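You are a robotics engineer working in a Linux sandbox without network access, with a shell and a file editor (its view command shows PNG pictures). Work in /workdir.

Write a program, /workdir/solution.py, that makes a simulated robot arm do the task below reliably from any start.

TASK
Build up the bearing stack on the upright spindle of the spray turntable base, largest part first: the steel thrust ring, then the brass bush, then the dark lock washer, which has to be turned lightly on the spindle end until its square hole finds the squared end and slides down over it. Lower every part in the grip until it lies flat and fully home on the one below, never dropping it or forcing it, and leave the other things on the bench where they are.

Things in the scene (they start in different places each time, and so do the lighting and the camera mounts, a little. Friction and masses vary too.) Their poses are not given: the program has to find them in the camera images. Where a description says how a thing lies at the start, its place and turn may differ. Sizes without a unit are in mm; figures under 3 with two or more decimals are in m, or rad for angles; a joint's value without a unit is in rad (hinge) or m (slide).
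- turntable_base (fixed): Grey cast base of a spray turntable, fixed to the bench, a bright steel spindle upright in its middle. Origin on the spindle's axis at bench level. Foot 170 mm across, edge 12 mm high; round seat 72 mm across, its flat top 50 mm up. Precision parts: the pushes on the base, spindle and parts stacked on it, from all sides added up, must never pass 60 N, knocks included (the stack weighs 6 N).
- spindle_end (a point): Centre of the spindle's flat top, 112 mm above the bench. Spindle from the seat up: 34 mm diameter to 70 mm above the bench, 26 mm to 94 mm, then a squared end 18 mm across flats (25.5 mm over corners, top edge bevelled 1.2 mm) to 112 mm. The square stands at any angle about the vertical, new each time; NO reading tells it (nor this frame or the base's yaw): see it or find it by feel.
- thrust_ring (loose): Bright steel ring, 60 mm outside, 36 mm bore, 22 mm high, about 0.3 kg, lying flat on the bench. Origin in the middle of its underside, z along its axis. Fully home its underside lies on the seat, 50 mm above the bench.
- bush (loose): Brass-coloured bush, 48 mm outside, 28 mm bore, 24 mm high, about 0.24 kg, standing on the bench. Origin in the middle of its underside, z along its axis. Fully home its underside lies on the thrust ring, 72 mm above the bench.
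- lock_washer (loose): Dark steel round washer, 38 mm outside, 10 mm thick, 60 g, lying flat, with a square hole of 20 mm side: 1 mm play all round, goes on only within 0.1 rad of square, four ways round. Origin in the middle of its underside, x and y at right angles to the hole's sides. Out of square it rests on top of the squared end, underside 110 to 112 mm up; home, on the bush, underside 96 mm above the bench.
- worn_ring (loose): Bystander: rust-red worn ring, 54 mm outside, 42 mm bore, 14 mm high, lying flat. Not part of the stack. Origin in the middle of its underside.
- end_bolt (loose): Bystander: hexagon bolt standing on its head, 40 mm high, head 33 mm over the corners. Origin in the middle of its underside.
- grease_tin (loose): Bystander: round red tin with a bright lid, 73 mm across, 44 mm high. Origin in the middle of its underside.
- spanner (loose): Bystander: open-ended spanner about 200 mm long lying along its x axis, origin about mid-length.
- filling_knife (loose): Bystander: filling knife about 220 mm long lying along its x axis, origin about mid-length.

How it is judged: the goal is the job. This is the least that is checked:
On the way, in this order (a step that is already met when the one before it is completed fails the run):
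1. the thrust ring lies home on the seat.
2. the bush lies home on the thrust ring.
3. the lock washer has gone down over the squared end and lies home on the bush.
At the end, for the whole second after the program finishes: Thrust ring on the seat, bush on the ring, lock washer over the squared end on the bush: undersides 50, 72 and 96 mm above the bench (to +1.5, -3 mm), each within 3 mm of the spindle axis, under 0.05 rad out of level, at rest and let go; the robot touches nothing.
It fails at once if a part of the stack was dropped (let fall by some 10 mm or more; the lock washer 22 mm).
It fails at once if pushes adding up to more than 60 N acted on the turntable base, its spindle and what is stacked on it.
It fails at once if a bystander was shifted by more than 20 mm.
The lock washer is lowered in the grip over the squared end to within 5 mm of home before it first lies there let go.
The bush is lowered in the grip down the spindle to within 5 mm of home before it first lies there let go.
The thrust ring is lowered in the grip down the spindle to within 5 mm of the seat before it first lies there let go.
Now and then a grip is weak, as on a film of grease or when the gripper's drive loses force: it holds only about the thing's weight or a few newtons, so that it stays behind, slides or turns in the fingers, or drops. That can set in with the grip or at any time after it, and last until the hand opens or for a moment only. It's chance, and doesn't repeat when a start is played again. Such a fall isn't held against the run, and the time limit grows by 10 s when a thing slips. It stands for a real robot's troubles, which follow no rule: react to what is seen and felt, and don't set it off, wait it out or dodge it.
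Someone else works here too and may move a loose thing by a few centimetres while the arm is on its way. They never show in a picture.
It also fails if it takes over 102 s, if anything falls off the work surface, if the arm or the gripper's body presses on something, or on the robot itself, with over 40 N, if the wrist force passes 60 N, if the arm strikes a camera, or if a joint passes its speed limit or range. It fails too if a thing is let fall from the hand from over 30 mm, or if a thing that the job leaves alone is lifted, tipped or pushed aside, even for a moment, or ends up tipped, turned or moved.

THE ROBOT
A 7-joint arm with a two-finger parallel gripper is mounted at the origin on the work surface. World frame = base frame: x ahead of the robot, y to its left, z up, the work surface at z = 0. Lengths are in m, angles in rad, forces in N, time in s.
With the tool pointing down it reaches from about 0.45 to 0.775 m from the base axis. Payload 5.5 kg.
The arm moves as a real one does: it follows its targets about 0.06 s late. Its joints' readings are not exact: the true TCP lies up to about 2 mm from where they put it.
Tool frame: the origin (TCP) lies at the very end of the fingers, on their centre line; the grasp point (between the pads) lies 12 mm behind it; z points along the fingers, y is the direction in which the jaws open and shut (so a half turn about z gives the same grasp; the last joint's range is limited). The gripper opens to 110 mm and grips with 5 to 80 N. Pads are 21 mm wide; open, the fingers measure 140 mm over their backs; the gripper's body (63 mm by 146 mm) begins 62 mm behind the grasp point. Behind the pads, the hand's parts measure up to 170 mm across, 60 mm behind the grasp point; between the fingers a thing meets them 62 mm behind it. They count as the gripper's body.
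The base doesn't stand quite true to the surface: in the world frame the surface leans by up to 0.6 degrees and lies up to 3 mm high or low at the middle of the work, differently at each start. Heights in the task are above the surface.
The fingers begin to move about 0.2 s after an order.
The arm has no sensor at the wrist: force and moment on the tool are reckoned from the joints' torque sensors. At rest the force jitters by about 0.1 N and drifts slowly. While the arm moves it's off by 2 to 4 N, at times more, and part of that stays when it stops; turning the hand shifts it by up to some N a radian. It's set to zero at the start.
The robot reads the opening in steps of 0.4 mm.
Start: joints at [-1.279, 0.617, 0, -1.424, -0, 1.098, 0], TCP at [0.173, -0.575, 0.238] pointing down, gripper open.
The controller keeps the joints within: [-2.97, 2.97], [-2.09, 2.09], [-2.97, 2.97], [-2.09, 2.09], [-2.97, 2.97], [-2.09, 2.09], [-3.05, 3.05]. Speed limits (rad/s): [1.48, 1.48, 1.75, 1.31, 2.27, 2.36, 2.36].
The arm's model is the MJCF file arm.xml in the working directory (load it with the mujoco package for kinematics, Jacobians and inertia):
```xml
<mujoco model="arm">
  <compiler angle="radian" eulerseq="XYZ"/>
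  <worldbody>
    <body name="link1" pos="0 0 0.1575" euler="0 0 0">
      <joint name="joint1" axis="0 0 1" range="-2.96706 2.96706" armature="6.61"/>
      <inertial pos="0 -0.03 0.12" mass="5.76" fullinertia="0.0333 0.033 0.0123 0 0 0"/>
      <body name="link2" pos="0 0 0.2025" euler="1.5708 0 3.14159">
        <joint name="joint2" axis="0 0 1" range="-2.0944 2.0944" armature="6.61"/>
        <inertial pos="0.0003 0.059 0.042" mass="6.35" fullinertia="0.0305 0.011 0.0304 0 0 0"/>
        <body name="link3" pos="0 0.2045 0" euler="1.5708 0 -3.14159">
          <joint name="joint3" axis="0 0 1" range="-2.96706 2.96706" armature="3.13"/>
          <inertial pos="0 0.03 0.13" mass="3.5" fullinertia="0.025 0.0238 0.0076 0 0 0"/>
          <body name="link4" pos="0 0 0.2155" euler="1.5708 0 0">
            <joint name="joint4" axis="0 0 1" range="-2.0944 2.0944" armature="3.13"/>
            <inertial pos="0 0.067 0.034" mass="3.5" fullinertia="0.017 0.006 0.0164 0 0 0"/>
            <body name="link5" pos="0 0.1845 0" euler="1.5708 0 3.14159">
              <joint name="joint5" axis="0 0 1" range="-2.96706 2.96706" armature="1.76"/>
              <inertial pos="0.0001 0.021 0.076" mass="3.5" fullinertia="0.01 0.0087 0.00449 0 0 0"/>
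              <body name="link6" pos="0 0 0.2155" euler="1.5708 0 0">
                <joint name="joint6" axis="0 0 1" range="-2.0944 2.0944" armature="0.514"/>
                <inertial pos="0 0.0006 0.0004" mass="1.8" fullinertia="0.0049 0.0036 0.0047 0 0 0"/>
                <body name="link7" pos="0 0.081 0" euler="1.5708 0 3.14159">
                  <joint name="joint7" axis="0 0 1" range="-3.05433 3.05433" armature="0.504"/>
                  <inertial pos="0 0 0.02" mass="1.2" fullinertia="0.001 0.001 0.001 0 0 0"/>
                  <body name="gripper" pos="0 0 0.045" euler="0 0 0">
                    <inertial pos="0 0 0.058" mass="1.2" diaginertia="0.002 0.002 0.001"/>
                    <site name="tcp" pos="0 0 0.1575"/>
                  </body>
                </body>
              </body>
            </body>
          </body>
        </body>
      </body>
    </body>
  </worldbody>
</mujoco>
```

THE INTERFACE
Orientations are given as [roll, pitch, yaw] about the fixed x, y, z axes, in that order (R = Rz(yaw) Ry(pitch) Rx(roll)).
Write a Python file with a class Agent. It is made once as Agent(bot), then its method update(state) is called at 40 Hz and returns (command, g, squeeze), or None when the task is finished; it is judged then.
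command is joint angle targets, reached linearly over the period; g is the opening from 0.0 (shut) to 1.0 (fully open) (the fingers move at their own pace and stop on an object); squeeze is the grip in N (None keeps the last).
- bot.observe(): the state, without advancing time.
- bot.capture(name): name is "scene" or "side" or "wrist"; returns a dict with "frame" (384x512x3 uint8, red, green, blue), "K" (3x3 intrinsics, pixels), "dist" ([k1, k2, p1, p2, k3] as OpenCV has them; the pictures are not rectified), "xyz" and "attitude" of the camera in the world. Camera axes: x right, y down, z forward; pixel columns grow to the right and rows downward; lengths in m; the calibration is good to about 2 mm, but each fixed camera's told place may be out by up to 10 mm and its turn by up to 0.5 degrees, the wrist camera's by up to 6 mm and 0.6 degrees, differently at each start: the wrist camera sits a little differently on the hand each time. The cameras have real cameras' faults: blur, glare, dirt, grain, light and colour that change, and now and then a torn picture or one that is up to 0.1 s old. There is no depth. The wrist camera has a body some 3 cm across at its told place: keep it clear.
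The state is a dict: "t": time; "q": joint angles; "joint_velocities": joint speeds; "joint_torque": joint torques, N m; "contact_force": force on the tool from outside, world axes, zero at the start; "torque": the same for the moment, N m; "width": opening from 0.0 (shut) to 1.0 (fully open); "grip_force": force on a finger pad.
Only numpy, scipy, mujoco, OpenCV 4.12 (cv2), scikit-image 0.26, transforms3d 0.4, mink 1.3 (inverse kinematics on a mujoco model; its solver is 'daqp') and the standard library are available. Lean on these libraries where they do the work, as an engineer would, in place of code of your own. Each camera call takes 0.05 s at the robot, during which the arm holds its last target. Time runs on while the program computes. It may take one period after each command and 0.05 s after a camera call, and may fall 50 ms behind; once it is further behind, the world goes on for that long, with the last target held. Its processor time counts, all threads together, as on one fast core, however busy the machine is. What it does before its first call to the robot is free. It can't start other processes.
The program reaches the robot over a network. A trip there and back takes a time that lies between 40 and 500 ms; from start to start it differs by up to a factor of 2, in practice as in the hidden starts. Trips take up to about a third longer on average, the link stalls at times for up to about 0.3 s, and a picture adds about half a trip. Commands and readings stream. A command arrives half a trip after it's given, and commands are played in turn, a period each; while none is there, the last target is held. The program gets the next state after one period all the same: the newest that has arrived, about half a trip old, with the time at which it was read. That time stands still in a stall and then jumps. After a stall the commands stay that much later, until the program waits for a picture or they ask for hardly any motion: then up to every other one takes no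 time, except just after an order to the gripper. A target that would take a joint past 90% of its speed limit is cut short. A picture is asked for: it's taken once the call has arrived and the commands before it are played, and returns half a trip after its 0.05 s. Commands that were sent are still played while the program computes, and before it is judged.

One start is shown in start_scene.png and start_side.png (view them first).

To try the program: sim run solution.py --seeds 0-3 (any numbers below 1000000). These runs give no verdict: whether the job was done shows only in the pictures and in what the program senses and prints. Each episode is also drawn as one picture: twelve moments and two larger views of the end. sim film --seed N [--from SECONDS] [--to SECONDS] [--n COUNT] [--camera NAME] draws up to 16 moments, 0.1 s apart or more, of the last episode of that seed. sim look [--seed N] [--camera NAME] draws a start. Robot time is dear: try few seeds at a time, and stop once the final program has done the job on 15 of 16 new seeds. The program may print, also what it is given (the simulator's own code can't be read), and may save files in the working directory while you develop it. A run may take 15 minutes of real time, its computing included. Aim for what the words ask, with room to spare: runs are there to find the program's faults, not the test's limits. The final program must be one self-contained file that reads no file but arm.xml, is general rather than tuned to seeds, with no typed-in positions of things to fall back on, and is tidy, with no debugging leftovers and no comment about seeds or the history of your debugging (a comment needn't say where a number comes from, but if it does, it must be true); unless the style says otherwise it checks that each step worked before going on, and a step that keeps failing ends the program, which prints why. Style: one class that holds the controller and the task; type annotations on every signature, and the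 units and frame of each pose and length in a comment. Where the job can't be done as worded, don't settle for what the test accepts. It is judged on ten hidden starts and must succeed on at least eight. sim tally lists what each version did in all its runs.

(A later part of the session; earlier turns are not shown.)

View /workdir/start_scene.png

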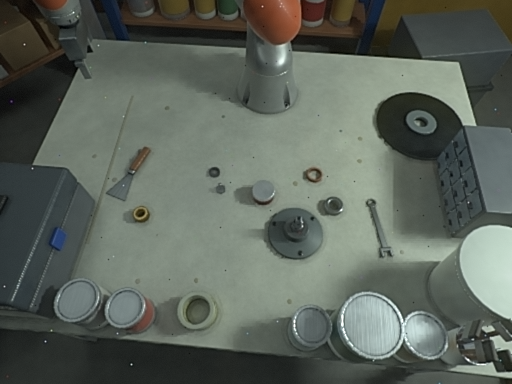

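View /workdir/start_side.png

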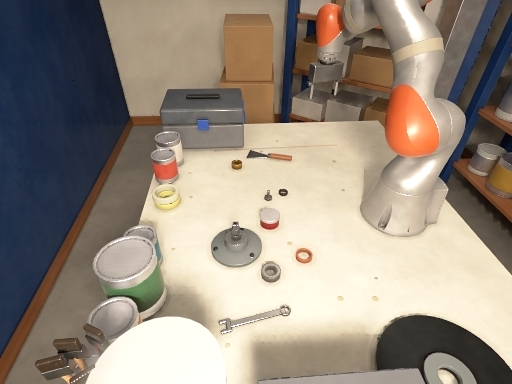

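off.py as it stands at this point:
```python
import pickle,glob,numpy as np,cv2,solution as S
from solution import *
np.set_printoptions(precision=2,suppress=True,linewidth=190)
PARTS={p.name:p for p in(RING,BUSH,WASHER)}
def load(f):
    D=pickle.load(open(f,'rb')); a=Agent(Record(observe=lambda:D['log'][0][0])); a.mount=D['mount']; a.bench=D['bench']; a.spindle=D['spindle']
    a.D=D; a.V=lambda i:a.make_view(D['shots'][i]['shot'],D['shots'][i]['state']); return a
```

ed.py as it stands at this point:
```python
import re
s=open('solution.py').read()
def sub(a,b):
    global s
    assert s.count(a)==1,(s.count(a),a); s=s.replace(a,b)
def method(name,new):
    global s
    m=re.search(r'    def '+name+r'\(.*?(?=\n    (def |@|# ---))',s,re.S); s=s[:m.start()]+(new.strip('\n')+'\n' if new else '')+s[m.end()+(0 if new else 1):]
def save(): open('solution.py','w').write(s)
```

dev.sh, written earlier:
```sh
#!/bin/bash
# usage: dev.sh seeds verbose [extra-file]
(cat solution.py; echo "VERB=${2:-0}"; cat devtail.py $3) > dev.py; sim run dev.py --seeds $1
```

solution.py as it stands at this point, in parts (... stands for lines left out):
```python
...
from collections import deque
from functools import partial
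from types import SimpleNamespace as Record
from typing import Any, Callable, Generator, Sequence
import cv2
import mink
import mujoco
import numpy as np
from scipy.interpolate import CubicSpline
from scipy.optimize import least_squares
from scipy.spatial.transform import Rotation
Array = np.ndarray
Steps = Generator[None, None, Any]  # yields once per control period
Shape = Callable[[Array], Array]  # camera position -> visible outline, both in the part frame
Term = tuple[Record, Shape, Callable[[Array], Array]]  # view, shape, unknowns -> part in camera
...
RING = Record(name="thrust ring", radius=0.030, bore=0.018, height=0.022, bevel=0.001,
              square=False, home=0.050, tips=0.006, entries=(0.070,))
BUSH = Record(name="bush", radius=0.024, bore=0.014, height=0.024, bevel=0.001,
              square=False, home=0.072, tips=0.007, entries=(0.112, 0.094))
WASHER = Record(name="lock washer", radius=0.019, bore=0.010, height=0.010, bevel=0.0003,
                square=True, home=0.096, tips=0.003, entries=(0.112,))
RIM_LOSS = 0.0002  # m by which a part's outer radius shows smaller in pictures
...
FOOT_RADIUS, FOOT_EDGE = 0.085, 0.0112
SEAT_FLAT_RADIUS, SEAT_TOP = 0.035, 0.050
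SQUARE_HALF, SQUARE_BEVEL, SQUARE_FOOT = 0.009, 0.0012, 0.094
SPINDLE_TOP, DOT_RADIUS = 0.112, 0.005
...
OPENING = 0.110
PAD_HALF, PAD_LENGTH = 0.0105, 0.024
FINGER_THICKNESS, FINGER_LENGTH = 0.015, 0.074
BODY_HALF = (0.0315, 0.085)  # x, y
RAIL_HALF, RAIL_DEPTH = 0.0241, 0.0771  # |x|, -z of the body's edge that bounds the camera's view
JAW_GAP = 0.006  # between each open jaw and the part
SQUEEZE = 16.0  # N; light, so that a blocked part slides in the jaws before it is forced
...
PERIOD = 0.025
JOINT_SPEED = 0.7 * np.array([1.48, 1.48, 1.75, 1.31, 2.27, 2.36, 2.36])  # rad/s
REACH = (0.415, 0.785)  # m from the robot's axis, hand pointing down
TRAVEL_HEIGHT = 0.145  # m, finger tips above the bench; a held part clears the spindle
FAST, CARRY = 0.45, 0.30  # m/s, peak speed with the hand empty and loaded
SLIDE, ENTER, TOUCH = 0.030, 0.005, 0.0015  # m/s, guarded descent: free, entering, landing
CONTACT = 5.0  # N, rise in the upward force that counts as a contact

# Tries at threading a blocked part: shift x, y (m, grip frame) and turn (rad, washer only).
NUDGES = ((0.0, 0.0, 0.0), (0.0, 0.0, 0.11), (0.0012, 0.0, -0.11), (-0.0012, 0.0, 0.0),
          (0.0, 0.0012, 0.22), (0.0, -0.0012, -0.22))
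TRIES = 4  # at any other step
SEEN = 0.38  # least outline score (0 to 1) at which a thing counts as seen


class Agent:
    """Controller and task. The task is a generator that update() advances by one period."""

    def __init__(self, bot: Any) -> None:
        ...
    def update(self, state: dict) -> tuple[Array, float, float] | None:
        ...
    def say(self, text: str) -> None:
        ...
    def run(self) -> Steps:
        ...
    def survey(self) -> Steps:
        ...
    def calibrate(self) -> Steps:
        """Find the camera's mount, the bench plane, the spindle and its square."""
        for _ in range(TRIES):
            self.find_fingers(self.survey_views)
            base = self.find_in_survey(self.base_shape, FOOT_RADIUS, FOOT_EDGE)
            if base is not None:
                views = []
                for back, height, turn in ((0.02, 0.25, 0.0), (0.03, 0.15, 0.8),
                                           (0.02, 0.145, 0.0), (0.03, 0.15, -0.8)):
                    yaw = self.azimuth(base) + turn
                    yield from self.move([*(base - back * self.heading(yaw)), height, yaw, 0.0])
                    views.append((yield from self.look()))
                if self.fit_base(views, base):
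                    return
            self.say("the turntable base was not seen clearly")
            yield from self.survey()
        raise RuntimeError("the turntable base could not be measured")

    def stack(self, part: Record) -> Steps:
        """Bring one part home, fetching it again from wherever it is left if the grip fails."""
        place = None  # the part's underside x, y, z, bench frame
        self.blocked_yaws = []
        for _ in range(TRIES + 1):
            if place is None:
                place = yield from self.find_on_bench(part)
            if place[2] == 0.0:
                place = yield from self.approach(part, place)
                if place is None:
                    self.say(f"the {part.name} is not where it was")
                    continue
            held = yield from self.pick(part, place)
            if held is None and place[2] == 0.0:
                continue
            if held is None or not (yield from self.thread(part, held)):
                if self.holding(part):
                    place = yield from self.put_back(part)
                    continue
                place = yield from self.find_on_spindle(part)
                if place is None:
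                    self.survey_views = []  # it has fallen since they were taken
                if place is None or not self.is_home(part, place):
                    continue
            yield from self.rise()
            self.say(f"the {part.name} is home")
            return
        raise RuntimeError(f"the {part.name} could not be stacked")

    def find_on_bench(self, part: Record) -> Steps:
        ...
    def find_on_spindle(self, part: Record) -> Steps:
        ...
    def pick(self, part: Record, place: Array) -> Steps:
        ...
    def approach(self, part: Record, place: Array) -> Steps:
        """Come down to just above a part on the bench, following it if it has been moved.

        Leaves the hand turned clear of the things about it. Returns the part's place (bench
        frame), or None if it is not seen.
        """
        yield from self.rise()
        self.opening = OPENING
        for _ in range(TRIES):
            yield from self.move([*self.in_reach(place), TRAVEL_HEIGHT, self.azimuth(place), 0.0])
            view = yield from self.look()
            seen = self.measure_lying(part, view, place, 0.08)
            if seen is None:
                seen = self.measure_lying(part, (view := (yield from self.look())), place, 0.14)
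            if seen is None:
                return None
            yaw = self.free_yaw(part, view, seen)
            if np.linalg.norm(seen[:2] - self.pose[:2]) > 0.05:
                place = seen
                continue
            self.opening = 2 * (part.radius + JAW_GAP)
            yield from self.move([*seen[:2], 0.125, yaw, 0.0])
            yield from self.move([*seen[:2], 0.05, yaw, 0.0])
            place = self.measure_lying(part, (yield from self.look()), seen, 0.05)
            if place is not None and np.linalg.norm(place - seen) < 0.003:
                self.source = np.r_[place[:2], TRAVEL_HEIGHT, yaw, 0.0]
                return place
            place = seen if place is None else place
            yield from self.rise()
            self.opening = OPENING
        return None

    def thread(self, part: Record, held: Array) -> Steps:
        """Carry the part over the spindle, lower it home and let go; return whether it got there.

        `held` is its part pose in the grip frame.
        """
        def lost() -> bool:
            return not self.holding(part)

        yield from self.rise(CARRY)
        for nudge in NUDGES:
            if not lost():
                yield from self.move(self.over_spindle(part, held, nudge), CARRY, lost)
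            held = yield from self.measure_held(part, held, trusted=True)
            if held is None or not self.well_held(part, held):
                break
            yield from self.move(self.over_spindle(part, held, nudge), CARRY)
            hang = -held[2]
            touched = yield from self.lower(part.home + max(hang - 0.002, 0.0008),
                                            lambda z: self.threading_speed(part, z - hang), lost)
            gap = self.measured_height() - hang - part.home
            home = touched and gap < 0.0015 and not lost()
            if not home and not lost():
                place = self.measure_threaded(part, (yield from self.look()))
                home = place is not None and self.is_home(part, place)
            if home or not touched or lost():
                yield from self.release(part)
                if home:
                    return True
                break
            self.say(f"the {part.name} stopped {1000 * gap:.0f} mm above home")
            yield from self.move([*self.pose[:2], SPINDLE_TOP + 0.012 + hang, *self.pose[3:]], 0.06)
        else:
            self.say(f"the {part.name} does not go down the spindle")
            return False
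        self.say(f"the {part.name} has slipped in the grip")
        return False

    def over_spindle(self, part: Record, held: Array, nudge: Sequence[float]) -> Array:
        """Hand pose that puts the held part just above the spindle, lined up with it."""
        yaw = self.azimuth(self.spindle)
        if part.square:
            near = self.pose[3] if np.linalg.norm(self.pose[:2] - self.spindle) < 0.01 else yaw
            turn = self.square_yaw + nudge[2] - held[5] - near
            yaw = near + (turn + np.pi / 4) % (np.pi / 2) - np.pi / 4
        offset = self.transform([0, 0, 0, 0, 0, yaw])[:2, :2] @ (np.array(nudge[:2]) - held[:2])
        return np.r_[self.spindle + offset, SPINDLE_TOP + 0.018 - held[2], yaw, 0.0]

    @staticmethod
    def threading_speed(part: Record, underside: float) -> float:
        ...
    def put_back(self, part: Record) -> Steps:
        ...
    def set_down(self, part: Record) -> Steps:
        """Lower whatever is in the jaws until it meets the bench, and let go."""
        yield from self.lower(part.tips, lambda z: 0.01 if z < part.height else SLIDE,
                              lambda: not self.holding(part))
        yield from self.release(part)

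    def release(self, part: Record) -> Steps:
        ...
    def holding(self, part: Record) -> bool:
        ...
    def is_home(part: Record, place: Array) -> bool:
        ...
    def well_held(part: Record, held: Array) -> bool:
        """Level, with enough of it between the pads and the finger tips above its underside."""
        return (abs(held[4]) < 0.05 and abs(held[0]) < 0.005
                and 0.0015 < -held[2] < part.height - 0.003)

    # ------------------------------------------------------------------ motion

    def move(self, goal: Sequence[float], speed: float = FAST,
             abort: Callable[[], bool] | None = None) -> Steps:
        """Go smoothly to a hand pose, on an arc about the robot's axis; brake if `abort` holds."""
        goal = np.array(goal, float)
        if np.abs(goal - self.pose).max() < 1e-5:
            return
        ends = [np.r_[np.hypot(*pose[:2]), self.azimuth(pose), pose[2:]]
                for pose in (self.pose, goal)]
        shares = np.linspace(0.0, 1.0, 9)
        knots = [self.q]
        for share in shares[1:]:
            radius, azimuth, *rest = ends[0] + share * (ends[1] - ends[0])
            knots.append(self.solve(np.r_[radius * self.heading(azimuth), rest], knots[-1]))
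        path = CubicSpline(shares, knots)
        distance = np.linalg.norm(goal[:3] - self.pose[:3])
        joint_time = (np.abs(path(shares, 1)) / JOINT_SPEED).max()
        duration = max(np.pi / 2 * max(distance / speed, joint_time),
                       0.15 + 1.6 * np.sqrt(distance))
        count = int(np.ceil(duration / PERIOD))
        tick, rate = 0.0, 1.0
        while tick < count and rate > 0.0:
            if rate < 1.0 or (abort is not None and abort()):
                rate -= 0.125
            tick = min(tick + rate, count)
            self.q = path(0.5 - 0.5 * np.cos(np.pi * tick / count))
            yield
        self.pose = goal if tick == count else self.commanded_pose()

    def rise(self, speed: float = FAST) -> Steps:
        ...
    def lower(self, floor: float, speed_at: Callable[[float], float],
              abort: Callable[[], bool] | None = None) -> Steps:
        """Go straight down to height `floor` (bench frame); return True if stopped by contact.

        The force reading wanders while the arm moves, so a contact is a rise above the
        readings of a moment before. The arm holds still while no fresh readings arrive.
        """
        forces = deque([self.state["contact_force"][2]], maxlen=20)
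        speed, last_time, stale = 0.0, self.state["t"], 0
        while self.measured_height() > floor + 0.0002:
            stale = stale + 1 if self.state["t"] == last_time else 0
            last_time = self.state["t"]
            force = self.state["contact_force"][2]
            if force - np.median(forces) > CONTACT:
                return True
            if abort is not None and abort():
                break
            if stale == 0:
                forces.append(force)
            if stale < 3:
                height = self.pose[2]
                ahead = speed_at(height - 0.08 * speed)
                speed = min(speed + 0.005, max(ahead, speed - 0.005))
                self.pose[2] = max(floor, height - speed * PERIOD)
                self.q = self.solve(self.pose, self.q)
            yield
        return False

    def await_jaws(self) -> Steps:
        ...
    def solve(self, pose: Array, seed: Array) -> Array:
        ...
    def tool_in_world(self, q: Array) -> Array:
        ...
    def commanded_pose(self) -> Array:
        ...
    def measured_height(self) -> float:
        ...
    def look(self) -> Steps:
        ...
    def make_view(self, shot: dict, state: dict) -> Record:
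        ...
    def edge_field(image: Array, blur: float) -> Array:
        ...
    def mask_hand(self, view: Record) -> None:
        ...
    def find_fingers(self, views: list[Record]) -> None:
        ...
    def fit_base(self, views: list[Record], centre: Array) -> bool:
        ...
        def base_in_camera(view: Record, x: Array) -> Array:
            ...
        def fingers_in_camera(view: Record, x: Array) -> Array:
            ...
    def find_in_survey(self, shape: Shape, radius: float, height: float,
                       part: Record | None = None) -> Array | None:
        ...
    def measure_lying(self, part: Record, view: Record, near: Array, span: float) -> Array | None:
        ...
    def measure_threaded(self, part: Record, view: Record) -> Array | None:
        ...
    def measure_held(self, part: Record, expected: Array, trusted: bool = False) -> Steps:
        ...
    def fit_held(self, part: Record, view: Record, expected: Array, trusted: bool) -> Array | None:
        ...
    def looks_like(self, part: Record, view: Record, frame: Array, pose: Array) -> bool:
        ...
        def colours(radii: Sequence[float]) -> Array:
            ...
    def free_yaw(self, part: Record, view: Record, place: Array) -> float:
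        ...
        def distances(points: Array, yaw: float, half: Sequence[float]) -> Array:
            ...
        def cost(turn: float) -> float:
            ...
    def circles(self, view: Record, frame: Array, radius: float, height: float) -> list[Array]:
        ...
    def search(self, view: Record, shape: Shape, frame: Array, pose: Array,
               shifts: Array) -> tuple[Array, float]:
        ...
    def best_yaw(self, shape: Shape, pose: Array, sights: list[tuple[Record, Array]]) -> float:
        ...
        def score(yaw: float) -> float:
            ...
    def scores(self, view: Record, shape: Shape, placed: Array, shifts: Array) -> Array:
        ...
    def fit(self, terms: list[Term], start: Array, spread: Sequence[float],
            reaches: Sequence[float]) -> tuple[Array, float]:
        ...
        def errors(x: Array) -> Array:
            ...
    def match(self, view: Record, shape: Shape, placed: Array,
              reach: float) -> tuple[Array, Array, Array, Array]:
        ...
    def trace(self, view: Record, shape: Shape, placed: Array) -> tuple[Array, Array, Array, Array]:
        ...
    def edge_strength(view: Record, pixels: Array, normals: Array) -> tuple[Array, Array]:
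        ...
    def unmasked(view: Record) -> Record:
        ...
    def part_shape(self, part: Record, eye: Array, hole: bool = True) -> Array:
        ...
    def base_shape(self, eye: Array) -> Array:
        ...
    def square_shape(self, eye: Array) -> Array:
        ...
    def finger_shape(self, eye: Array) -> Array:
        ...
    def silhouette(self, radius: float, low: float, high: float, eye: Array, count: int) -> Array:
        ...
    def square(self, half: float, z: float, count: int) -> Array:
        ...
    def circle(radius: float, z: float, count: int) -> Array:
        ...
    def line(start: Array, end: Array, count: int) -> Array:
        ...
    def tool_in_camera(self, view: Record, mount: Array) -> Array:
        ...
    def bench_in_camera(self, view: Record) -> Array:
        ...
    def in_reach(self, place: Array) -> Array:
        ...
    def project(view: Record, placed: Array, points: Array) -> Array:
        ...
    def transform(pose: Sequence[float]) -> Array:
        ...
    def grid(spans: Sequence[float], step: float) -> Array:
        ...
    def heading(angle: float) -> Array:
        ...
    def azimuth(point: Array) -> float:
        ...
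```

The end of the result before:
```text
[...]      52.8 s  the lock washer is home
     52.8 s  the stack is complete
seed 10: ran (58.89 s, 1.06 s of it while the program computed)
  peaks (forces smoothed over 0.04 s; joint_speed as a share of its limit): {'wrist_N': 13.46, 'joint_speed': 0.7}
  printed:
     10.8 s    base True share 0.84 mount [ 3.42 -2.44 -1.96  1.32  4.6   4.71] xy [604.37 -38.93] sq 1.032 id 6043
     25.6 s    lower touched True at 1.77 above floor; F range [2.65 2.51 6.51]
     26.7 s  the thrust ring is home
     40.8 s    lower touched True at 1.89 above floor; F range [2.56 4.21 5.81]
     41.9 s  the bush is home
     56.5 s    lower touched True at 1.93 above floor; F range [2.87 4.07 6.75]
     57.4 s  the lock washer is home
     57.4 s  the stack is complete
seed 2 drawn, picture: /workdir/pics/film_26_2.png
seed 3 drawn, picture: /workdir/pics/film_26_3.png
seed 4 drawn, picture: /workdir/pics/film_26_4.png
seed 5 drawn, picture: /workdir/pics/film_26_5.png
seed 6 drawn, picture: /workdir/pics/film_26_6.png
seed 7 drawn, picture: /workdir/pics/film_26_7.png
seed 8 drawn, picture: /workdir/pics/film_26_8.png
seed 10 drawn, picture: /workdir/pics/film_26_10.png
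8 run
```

```bash
cd /workdir; python - <<'E'
from off import *
for k in (6269,6211):
  a=load(f'data/r_{k}.pk'); L=a.D['log']
  for n0,n1,r in a.D['ev']:
    if r:
      F=np.array([l[0]['contact_force'] for l in L]); M=np.array([l[0]['torque'] for l in L]); a.state=L[n1][0]
      b=np.median(F[n1-20:n1],0); print(k,round(L[n1][0]['t'],1),round(a.measured_height()*1e3,1),'at stop',F[n1]-b,'later',F[min(n1+9,len(F)-1)]-b,'M',(M[n1+9]-np.median(M[n1-20:n1],0)))
  for i,s in enumerate(a.D['shots']):
    c=s.get('call')
    if c and c[0]=='held' and k==6269: print(round(s['state']['t'],1),c[-1]*1e3)
a=load('data/r_6020.pk')
for st,q,o in a.D['log'][::5]:
    if 46.5<st['t']<50.5: a.state=st; print(round(st['t'],2),round(a.measured_height()*1e3,1),st['contact_force'],round(st['width']*110,1),round(st['grip_force'],1),o)
print([s['call'][-1]*1e3 for s in a.D['shots'] if s.get('call',[0,0])[:2]==('held','bush')])
E
```

```text
6269 23.4 74.4 at stop [-1.23 -0.55  5.94] later [-0.37 -0.35  9.86] M [-0.05  0.26 -0.02]
6269 29.5 73.9 at stop [-1.14  0.12  5.66] later [-2.   -0.97 -2.6 ] M [-0.2   0.47 -0.03]
6269 35.8 73.5 at stop [-3.62  0.66  5.87] later [-5.    1.2   0.17] M [0.19 1.04 0.01]
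6269 43.4 9.9 at stop [-2.24  0.66  6.72] later [-0.78  1.89  7.52] M [0.17 0.12 0.02]
6269 58.1 74.4 at stop [-1.03 -0.02  6.6 ] later [-1.74 -0.71 -0.78] M [-0.14  0.32  0.01]
6269 64.2 73.5 at stop [-1.13 -0.92  6.08] later [-2.11  0.04 -0.73] M [-0.02  0.48 -0.01]
6269 72.0 8.0 at stop [-1.69  0.34  9.11] later [-0.97  2.07  8.31] M [0.17 0.06 0.02]
17.7 [-0.1  -0.06 -5.88  0.33 -9.36  6.31]
20.2 [-0.12 -0.08 -5.88  0.18 -5.33 12.85]
26.1 [-0.44 -0.08 -5.88  0.05 15.85 18.27]
32.2 [-1.1  -0.06 -5.88  0.14 47.29 11.55]
38.7 [-7.3  -0.52 -9.9   0.13 35.49 15.09]
52.2 [-0.04 -0.1  -5.98  0.67 -3.08  3.62]
54.7 [-0.08 -0.09 -5.98  0.33 -5.14 -1.21]
60.8 [-0.79 -0.04 -5.98  0.22 34.29  6.97]
67.0 [-1.67 -0.08 -5.97  0.15 88.71  5.88]
81.0 [-0.02 -0.09 -5.91  0.61 -4.94  4.33]
6211 25.7 56.3 at stop [-1.12 -0.04  5.52] later [-1.86 -0.23  9.57] M [-0.15  0.33 -0.02]
6211 41.8 79.3 at stop [-0.78 -0.27  5.44] later [-1.58 -0.26  9.62] M [-0.01  0.34  0.02]
6211 52.5 113.3 at stop [-0.71  0.08  6.13] later [-2.12  0.34 11.98] M [ 0.03  0.55 -0.21]
6211 55.9 114.0 at stop [-1.1   0.93  5.63] later [-3.3   0.81 18.49] M [ 0.21  0.77 -0.09]
6211 60.8 98.9 at stop [-1.79 -0.77  5.68] later [-3.05 -1.02  8.64] M [-0.18  0.68 -0.05]
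46.54 99.7 [-1.3  -0.11 -3.42] 46.4 16.0 0.0
46.67 98.6 [-1.8   0.06 -3.34] 46.4 16.0 0.0
46.77 96.0 [-0.95 -0.45 -2.82] 46.4 16.0 0.0
46.92 91.4 [-2.1   0.17 -3.95] 46.4 16.0 0.0
47.04 87.9 [-3.36  0.21 -3.24] 46.4 16.0 0.0
47.18 83.9 [-1.95  0.47 -1.6 ] 46.4 16.0 0.0
47.28 82.8 [-2.05  0.71 -1.24] 46.4 16.0 0.0
47.41 82.2 [-1.7   0.6  -1.18] 46.4 16.0 0.0
47.53 81.6 [-1.62  0.8  -1.69] 46.4 16.0 0.0
47.65 81.0 [-1.39  0.91 -2.53] 46.4 16.0 0.0
47.81 80.6 [-1.22  0.77 -2.51] 46.4 16.0 0.0
47.92 80.4 [-1.4   0.92 -2.32] 46.4 16.0 0.0
48.03 80.3 [-1.83  1.01 -1.98] 46.4 16.0 0.0
48.17 80.1 [-1.94  1.52 -2.48] 46.4 16.0 0.0
48.3 79.9 [-1.86  1.26 -2.77] 46.4 16.0 0.0
48.41 79.7 [-1.57  1.22 -2.71] 46.4 16.0 0.0
48.55 79.6 [-2.39  1.32  1.76] 46.4 16.0 0.0
48.66 79.5 [-1.85  1.53  1.86] 46.4 16.0 0.0
48.78 79.3 [-1.8   1.34  2.57] 46.4 16.0 0.0
48.92 79.2 [-1.68  1.19  2.63] 46.4 16.0 0.0
49.04 78.9 [-1.39  1.44  2.38] 46.4 16.0 0.0
49.17 78.8 [-1.58  1.2   2.38] 46.4 16.0 0.0
49.29 78.6 [-1.23  1.53  2.22] 46.4 16.0 0.0
49.42 78.4 [-0.75  1.52  2.35] 46.4 16.0 0.0
49.55 78.2 [-0.93  1.48  2.27] 46.4 16.0 0.0
49.67 78.1 [-1.04  1.66  2.31] 46.4 16.0 0.0
50.1 78.1 [-0.93  1.57  2.35] 46.4 16.0 0.06
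50.23 78.1 [-0.95  1.57  2.28] 46.4 16.0 0.06
50.37 78.1 [-0.92  1.54  2.36] 46.4 16.0 0.06
50.48 78.1 [-1.02  1.74 -0.14] 54.0 0.0 0.06
[array([-0.57, -0.05, -8.03, -0.02,  3.61,  0.22]), array([-0.51, -0.04, -8.03,  0.07,  3.4 , -0.3 ])]
```

```bash
cd /workdir; python - <<'E'
from ed import *
sub('''# Tries at threading a blocked part: shift x, y (m, grip frame) and turn (rad, washer only).
NUDGES = ((0.0, 0.0, 0.0), (0.0, 0.0, 0.11), (0.0012, 0.0, -0.11), (-0.0012, 0.0, 0.0),
          (0.0, 0.0012, 0.22), (0.0, -0.0012, -0.22))
TRIES = 4  # at any other step
''','''# Further tries at threading a blocked part: shift x, y (m, grip frame) and turn (rad).
SHIFT = 0.0012
SHIFTS = ((SHIFT, 0.0, 0.0), (-SHIFT, 0.0, 0.0), (0.0, SHIFT, 0.0), (0.0, -SHIFT, 0.0))
TURNS = tuple((0.0, 0.0, turn) for turn in (0.13, -0.13, 0.28, -0.28))
TRIES = 5  # at any other step
''')
sub("range(TRIES + 1)","range(TRIES)")
method('thread','''
    def thread(self, part: Record, held: Array) -> Steps:
        """Carry the part over the spindle, lower it home and let go; return whether it got there.

        `held` is its part pose in the grip frame. A blocked part is lifted off and tried again:
        shifted if the contact tipped it, which shows the side it hit on, else turned or shifted
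        by the next of the set nudges.
        """
        nudges = deque((TURNS if part.square else ()) + SHIFTS)
        nudge, blocked = np.zeros(3), False
        yield from self.rise(CARRY)
        for _ in range(len(nudges) + 1):
            yield from self.move(self.over_spindle(part, held, nudge), CARRY, part)
            pitch = held[4]
            held = yield from self.measure_held(part, held, trusted=True)
            if held is None or not self.well_held(part, held):
                break
            if blocked and abs(held[4] - pitch) > 0.016:
                nudge[0] -= np.sign(held[4] - pitch) * SHIFT
            elif blocked:
                nudge = np.array(nudges.popleft())
            yield from self.move(self.over_spindle(part, held, nudge), CARRY, part)
            hang = -held[2]
            touched = yield from self.lower(part.home + max(hang - 0.002, 0.0008),
                                            lambda z: self.threading_speed(part, z - hang), part)
            gap = self.measured_height() - hang - part.home
            if not self.holding(part):
                break
            if not (home := touched and gap < 0.0015):
                place = self.measure_threaded(part, (yield from self.look()))
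                home = place is not None and self.is_home(part, place)
            if home or not touched:
                yield from self.release(part)
                return home
            self.say(f"the {part.name} stopped {1000 * gap:.0f} mm above home")
            blocked = True
            yield from self.move([*self.pose[:2], SPINDLE_TOP + 0.012 + hang, *self.pose[3:]], 0.08)
        else:
            self.say(f"the {part.name} does not go down the spindle")
            return False
        self.say(f"the {part.name} has slipped in the grip")
        return False
''')
sub("nudge: Sequence[float]) -> Array:","nudge: Array) -> Array:")
sub("(np.array(nudge[:2]) - held[:2])","(nudge[:2] - held[:2])")
sub('''    def move(self, goal: Sequence[float], speed: float = FAST,
             abort: Callable[[], bool] | None = None) -> Steps:
        """Go smoothly to a hand pose, on an arc about the robot's axis; brake if `abort` holds."""
''','''    def move(self, goal: Sequence[float], speed: float = FAST, load: Record | None = None) -> Steps:
        """Go smoothly to a hand pose, on an arc about the robot's axis; brake if `load` is lost."""
''')
sub("(abort is not None and abort()):\n                rate","(load is not None and not self.holding(load)):\n                rate")
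sub('''              abort: Callable[[], bool] | None = None) -> Steps:
        """Go straight down''','''              load: Record | None = None) -> Steps:
        """Go straight down''')
sub("            if abort is not None and abort():\n","            if load is not None and not self.holding(load):\n")
sub("readings of a moment before. The arm holds still while no fresh readings arrive.\n","readings of a moment before. The arm holds still while no fresh readings arrive, and\n        stops if the part `load` is lost. `speed_at` gives the speed for a height.\n")
sub('''lambda z: 0.01 if z < part.height else SLIDE,
                              lambda: not self.holding(part))''','''lambda z: 0.01 if z < part.height else SLIDE, part)''')
sub('''            if seen is None:
                seen = self.measure_lying(part, (view := (yield from self.look())), place, 0.14)
''','''            if seen is None:
                view = yield from self.look()
                seen = self.measure_lying(part, view, place, 0.14)
''')
sub('''            yaw = self.free_yaw(part, view, seen)
            if np.linalg.norm(seen[:2] - self.pose[:2]) > 0.05:
                place = seen
                continue
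''','''            if np.linalg.norm(seen[:2] - self.pose[:2]) > 0.05:
                place = seen
                continue
            yaw = self.free_yaw(part, view, seen)
''')
sub('''            if not (home := touched and gap < 0.0015):
''','''            home = touched and gap < 0.0015
            if not home:
''')
save()
E
sed -n '72,345p' solution.py; awk 'length>100' solution.py
sed -i "s/^CASE=.*/CASE={6269:('axis',),6211:('yaw',)}/" drop.py; ./dev.sh 4,5,11,12 0 drop.py | grep -v 'held \['
```

```text

# Further tries at threading a blocked part: shift x, y (m, grip frame) and turn (rad).
SHIFT = 0.0012
SHIFTS = ((SHIFT, 0.0, 0.0), (-SHIFT, 0.0, 0.0), (0.0, SHIFT, 0.0), (0.0, -SHIFT, 0.0))
TURNS = tuple((0.0, 0.0, turn) for turn in (0.13, -0.13, 0.28, -0.28))
TRIES = 5  # at any other step
SEEN = 0.38  # least outline score (0 to 1) at which a thing counts as seen


class Agent:
    """Controller and task. The task is a generator that update() advances by one period."""

    def __init__(self, bot: Any) -> None:
        model = mujoco.MjModel.from_xml_path("arm.xml")
        self.arm = mink.Configuration(model)
        self.tcp_task = mink.FrameTask("tcp", "site", position_cost=1.0, orientation_cost=0.04)
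        self.elbow_task = mink.PostureTask(model, cost=[0, 0, 0.1, 0, 0, 0, 0])
        self.elbow_task.set_target(np.zeros(7))
        self.limits = [mink.ConfigurationLimit(model, min_distance_from_limits=0.008)]
        self.tool_grip = np.diag([-1.0, 1.0, -1.0, 1.0])  # grip frame in the tool frame

        self.bot = bot
        self.state = bot.observe()
        self.q = np.array(self.state["q"])  # commanded joint angles
        self.opening = OPENING  # commanded, m
        self.bench = np.eye(4)  # bench frame in the world frame
        self.mount = np.zeros(6)  # camera's shift and turn from its told mount, camera frame
        self.spindle = np.zeros(2)  # axis x, y, bench frame
        self.square_yaw = 0.0  # of the spindle's square, bench frame
        self.survey_views: list[Record] = []
        self.identified: list[Array] = []  # x, y (bench frame) of the parts found in these views
        self.blocked_yaws: list[float] = []  # hand yaws (bench frame) at which a finger hit something
        self.pose = self.commanded_pose()
        self.source = self.pose  # hand pose above the last grip on the bench
        self.task = self.run()

    def update(self, state: dict) -> tuple[Array, float, float] | None:
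        self.state = state
        try:
            next(self.task)
        except StopIteration:
            return None
        except RuntimeError as error:
            self.say(f"giving up: {error}")
            return None
        return self.q, self.opening / OPENING, SQUEEZE

    def say(self, text: str) -> None:
        print(f"{self.state['t']:5.1f} s  {text}")

    # ------------------------------------------------------------------ the task

    def run(self) -> Steps:
        yield from self.survey()
        yield from self.calibrate()
        for part in (RING, BUSH, WASHER):
            yield from self.stack(part)
        self.say("the stack is complete")

    def survey(self) -> Steps:
        """Photograph the work area from high up, the camera looking straight down."""
        self.opening = OPENING
        self.survey_views, self.identified = [], []
        side = 1.0 if self.pose[1] > 0 else -1.0
        for azimuth in (0.5 * side, 0.0, -0.5 * side):
            yield from self.move([*(0.53 * self.heading(azimuth)), 0.35, azimuth, 0.3])
            self.survey_views.append((yield from self.look()))

    def calibrate(self) -> Steps:
        """Find the camera's mount, the bench plane, the spindle and its square."""
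        for _ in range(TRIES):
            self.find_fingers(self.survey_views)
            base = self.find_in_survey(self.base_shape, FOOT_RADIUS, FOOT_EDGE)
            if base is not None:
                views = []
                for back, height, turn in ((0.02, 0.25, 0.0), (0.03, 0.15, 0.8),
                                           (0.02, 0.145, 0.0), (0.03, 0.15, -0.8)):
                    yaw = self.azimuth(base) + turn
                    yield from self.move([*(base - back * self.heading(yaw)), height, yaw, 0.0])
                    views.append((yield from self.look()))
                if self.fit_base(views, base):
                    return
            self.say("the turntable base was not seen clearly")
            yield from self.survey()
        raise RuntimeError("the turntable base could not be measured")

    def stack(self, part: Record) -> Steps:
        """Bring one part home, fetching it again from wherever it is left if the grip fails."""
        place = None  # the part's underside x, y, z, bench frame
        self.blocked_yaws = []
        for _ in range(TRIES):
            if place is None:
                place = yield from self.find_on_bench(part)
            if place[2] == 0.0:
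                place = yield from self.approach(part, place)
                if place is None:
                    self.say(f"the {part.name} is not where it was")
                    continue
            held = yield from self.pick(part, place)
            if held is None and place[2] == 0.0:
                continue
            if held is None or not (yield from self.thread(part, held)):
                if self.holding(part):
                    place = yield from self.put_back(part)
                    continue
                place = yield from self.find_on_spindle(part)
                if place is None:
                    self.survey_views = []  # it has fallen since they were taken
                if place is None or not self.is_home(part, place):
                    continue
            yield from self.rise()
            self.say(f"the {part.name} is home")
            return
        raise RuntimeError(f"the {part.name} could not be stacked")

    def find_on_bench(self, part: Record) -> Steps:
        """Return the part's place (bench frame), surveying afresh if the survey has no new one."""
        shape = partial(self.part_shape, part, hole=not part.square)
        for attempt in range(3):
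            if attempt > 0:
                yield from self.rise()
                yield from self.survey()
            centre = self.find_in_survey(shape, part.radius, part.height, part)
            if centre is not None:
                self.identified.append(centre)
                return np.r_[centre, 0.0]
        raise RuntimeError(f"the {part.name} is nowhere to be seen lying flat")

    def find_on_spindle(self, part: Record) -> Steps:
        """Return the part's place (bench frame) if it is on the spindle, else None."""
        yield from self.release(part)
        yield from self.rise()
        self.opening = OPENING
        yield from self.move([*self.spindle, TRAVEL_HEIGHT, self.azimuth(self.spindle), 0.0])
        for _ in range(2):
            place = self.measure_threaded(part, (yield from self.look()))
            if place is not None:
                return place
        return None

    def pick(self, part: Record, place: Array) -> Steps:
        """Grip the part at `place` (bench frame) from above and lift it.

        Returns its part pose in the grip frame, or None if the grip is no good. A part that
        is held badly over the bench is set down again.
        """
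        self.opening = 2 * (part.radius + JAW_GAP)
        yield from self.move([*place[:2], place[2] + part.height + 0.004, self.pose[3], 0.0], 0.12)
        yield from self.await_jaws()
        height = place[2] + part.tips
        if (yield from self.lower(height, lambda z: 0.012 if z < height + 0.003 else SLIDE)):
            self.say(f"the fingers met something beside the {part.name}")
            self.blocked_yaws.append(self.pose[3])
            return None
        self.opening = 0.0
        yield from self.await_jaws()
        held = None
        if self.holding(part):
            lift = 0.05 if place[2] == 0.0 else TRAVEL_HEIGHT
            yield from self.move([*place[:2], lift, *self.pose[3:]], 0.12)
            held = yield from self.measure_held(part, np.array([0, 0, -part.tips, 0, 0, 0]))
        if (held is not None and self.well_held(part, held) and held[2] > -part.tips - 0.003
                and self.state["grip_force"] > 0.6 * SQUEEZE):
            return held
        self.say(f"the {part.name} is not held firmly")
        if place[2] == 0.0:
            yield from self.set_down(part)
        return None

    def approach(self, part: Record, place: Array) -> Steps:
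        """Come down to just above a part on the bench, following it if it has been moved.

        Leaves the hand turned clear of the things about it. Returns the part's place (bench
        frame), or None if it is not seen.
        """
        yield from self.rise()
        self.opening = OPENING
        for _ in range(TRIES):
            yield from self.move([*self.in_reach(place), TRAVEL_HEIGHT, self.azimuth(place), 0.0])
            view = yield from self.look()
            seen = self.measure_lying(part, view, place, 0.08)
            if seen is None:
                view = yield from self.look()
                seen = self.measure_lying(part, view, place, 0.14)
            if seen is None:
                return None
            if np.linalg.norm(seen[:2] - self.pose[:2]) > 0.05:
                place = seen
                continue
            yaw = self.free_yaw(part, view, seen)
            self.opening = 2 * (part.radius + JAW_GAP)
            yield from self.move([*seen[:2], 0.125, yaw, 0.0])
            yield from self.move([*seen[:2], 0.05, yaw, 0.0])
            place = self.measure_lying(part, (yield from self.look()), seen, 0.05)
            if place is not None and np.linalg.norm(place - seen) < 0.003:
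                self.source = np.r_[place[:2], TRAVEL_HEIGHT, yaw, 0.0]
                return place
            place = seen if place is None else place
            yield from self.rise()
            self.opening = OPENING
        return None

    def thread(self, part: Record, held: Array) -> Steps:
        """Carry the part over the spindle, lower it home and let go; return whether it got there.

        `held` is its part pose in the grip frame. A blocked part is lifted off and tried again:
        shifted if the contact tipped it, which shows the side it hit on, else turned or shifted
        by the next of the set nudges.
        """
        nudges = deque((TURNS if part.square else ()) + SHIFTS)
        nudge, blocked = np.zeros(3), False
        yield from self.rise(CARRY)
        for _ in range(len(nudges) + 1):
            yield from self.move(self.over_spindle(part, held, nudge), CARRY, part)
            pitch = held[4]
            held = yield from self.measure_held(part, held, trusted=True)
            if held is None or not self.well_held(part, held):
                break
            if blocked and abs(held[4] - pitch) > 0.016:
                nudge[0] -= np.sign(held[4] - pitch) * SHIFT
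            elif blocked:
                nudge = np.array(nudges.popleft())
            yield from self.move(self.over_spindle(part, held, nudge), CARRY, part)
            hang = -held[2]
            touched = yield from self.lower(part.home + max(hang - 0.002, 0.0008),
                                            lambda z: self.threading_speed(part, z - hang), part)
            gap = self.measured_height() - hang - part.home
            if not self.holding(part):
                break
            home = touched and gap < 0.0015
            if not home:
                place = self.measure_threaded(part, (yield from self.look()))
                home = place is not None and self.is_home(part, place)
            if home or not touched:
                yield from self.release(part)
                return home
            self.say(f"the {part.name} stopped {1000 * gap:.0f} mm above home")
            blocked = True
            yield from self.move([*self.pose[:2], SPINDLE_TOP + 0.012 + hang, *self.pose[3:]], 0.08)
        else:
            self.say(f"the {part.name} does not go down the spindle")
            return False
        self.say(f"the {part.name} has slipped in the grip")
        return False

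    def over_spindle(self, part: Record, held: Array, nudge: Array) -> Array:
        """Hand pose that puts the held part just above the spindle, lined up with it."""
        yaw = self.azimuth(self.spindle)
        if part.square:
            near = self.pose[3] if np.linalg.norm(self.pose[:2] - self.spindle) < 0.01 else yaw
            turn = self.square_yaw + nudge[2] - held[5] - near
            yaw = near + (turn + np.pi / 4) % (np.pi / 2) - np.pi / 4
        offset = self.transform([0, 0, 0, 0, 0, yaw])[:2, :2] @ (nudge[:2] - held[:2])
        return np.r_[self.spindle + offset, SPINDLE_TOP + 0.018 - held[2], yaw, 0.0]

    @staticmethod
    def threading_speed(part: Record, underside: float) -> float:
        """Speed of descent with the part's underside at this height above the bench."""
        if underside < part.home + 0.001:
            return TOUCH
        if underside < part.home + 0.003:
            return ENTER
        if any(-0.003 < underside - entry < 0.002 for entry in part.entries):
            return ENTER
        return SLIDE

    def put_back(self, part: Record) -> Steps:
        """Lay the held part down where it came from; return its place there (bench frame)."""
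        yield from self.rise(CARRY)
        yield from self.move(self.source, CARRY)
        yield from self.move([*self.source[:2], 0.04, *self.source[3:]], CARRY)
        yield from self.set_down(part)
        return np.r_[self.source[:2], 0.0]

        self.blocked_yaws: list[float] = []  # hand yaws (bench frame) at which a finger hit something
                if score > best_score and (part is None or self.looks_like(part, view, frame, pose)):
        return outline[:, :3], pixels, normals, self.edge_strength(view, pixels[None], normals)[1][0]
        corners = [np.array([x * half, y * half, z]) for x, y in ((1, -1), (1, 1), (-1, 1), (-1, -1))]
seed 4: ran (61.87 s, 1.03 s of it while the program computed)
  peaks (forces smoothed over 0.04 s; joint_speed as a share of its limit): {'wrist_N': 15.19, 'joint_speed': 0.69}
  printed:
     10.3 s    base True share 0.81 mount [ 0.13  2.88 -2.42  4.31  1.23  6.66] xy [626.94 -34.75] sq 1.088 id 6269
     23.3 s    lower touched True at 20.53 above floor; F range [4.36 2.62 4.57]
     23.7 s  the thrust ring stopped 19 mm above home
     30.5 s    lower touched True at 2.41 above floor; F range [3.23 4.71 5.66]
     31.6 s  the thrust ring is home
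     45.7 s    lower touched True at 1.94 above floor; F range [11.37  4.    7.67]
     46.7 s  the bush is home
     59.5 s    lower touched True at 1.64 above floor; F range [10.41  5.81 10.66]
     60.4 s  the lock washer is home
     60.4 s  the stack is complete
seed 5: ran (66.43 s, 1.02 s of it while the program computed)
  peaks (forces smoothed over 0.04 s; joint_speed as a share of its limit): {'wrist_N': 17.65, 'joint_speed': 0.69}
  printed:
     10.1 s    base True share 0.84 mount [-1.43  4.72  0.44  0.68  0.36 -3.8 ] xy [621.17 136.34] sq 0.544 id 6211
     25.7 s    lower touched True at 1.68 above floor; F range [3.68 3.51 4.98]
     26.8 s  the thrust ring is home
     41.9 s    lower touched True at 1.87 above floor; F range [3.05 3.05 8.79]
     42.9 s  the bush is home
     52.6 s    lower touched True at 16.59 above floor; F range [2.16 2.28 6.41]
     53.0 s  the lock washer stopped 15 mm above home
     55.8 s    lower touched True at 17.34 above floor; F range [2.65 2.98 6.37]
     56.2 s  the lock washer stopped 15 mm above home
     58.9 s    lower touched True at 17.53 above floor; F range [2.6  2.89 5.25]
     59.4 s  the lock washer stopped 16 mm above home
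     64.0 s    lower touched True at 2.05 above floor; F range [3.5  1.7  7.55]
     65.0 s  the lock washer is home
     65.0 s  the stack is complete
seed 11: ran (59.76 s, 1.03 s of it while the program computed)
  peaks (forces smoothed over 0.04 s; joint_speed as a share of its limit): {'wrist_N': 14.06, 'joint_speed': 0.7}
  printed:
     10.4 s    base True share 0.90 mount [-0.38 -3.72 -1.43  2.75 -7.84 -1.68] xy [ 637.34 -106.54] sq 0.240 id 6373
     26.9 s    lower touched True at 1.79 above floor; F range [3.48 4.73 7.98]
     28.1 s  the thrust ring is home
     42.8 s    lower touched True at 1.74 above floor; F range [3.27 3.14 7.24]
     43.8 s  the bush is home
     57.4 s    lower touched True at 1.71 above floor; F range [2.76 2.95 6.26]
     58.3 s  the lock washer is home
     58.3 s  the stack is complete
seed 12: ran (55.16 s, 1.07 s of it while the program computed)
  peaks (forces smoothed over 0.04 s; joint_speed as a share of its limit): {'wrist_N': 10.87, 'joint_speed': 0.69}
  printed:
     10.4 s    base True share 0.77 mount [ 0.06  1.11  5.7   2.68  4.06 -0.42] xy [585.91  -4.8 ] sq 0.840 id 5859
     23.7 s    lower touched True at 2.54 above floor; F range [4.21 4.17 5.98]
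     24.9 s  the thrust ring is home
     39.0 s    lower touched True at 2.93 above floor; F range [3.91 3.23 6.33]
     40.1 s  the bush is home
     52.7 s    lower touched True at 2.42 above floor; F range [2.54 3.1  6.47]
     53.7 s  the lock washer is home
     53.7 s  the stack is complete
seed 4 drawn, picture: /workdir/pics/film_30_4.png
seed 5 drawn, picture: /workdir/pics/film_30_5.png
seed 11 drawn, picture: /workdir/pics/film_30_11.png
seed 12 drawn, picture: /workdir/pics/film_30_12.png
4 run
```

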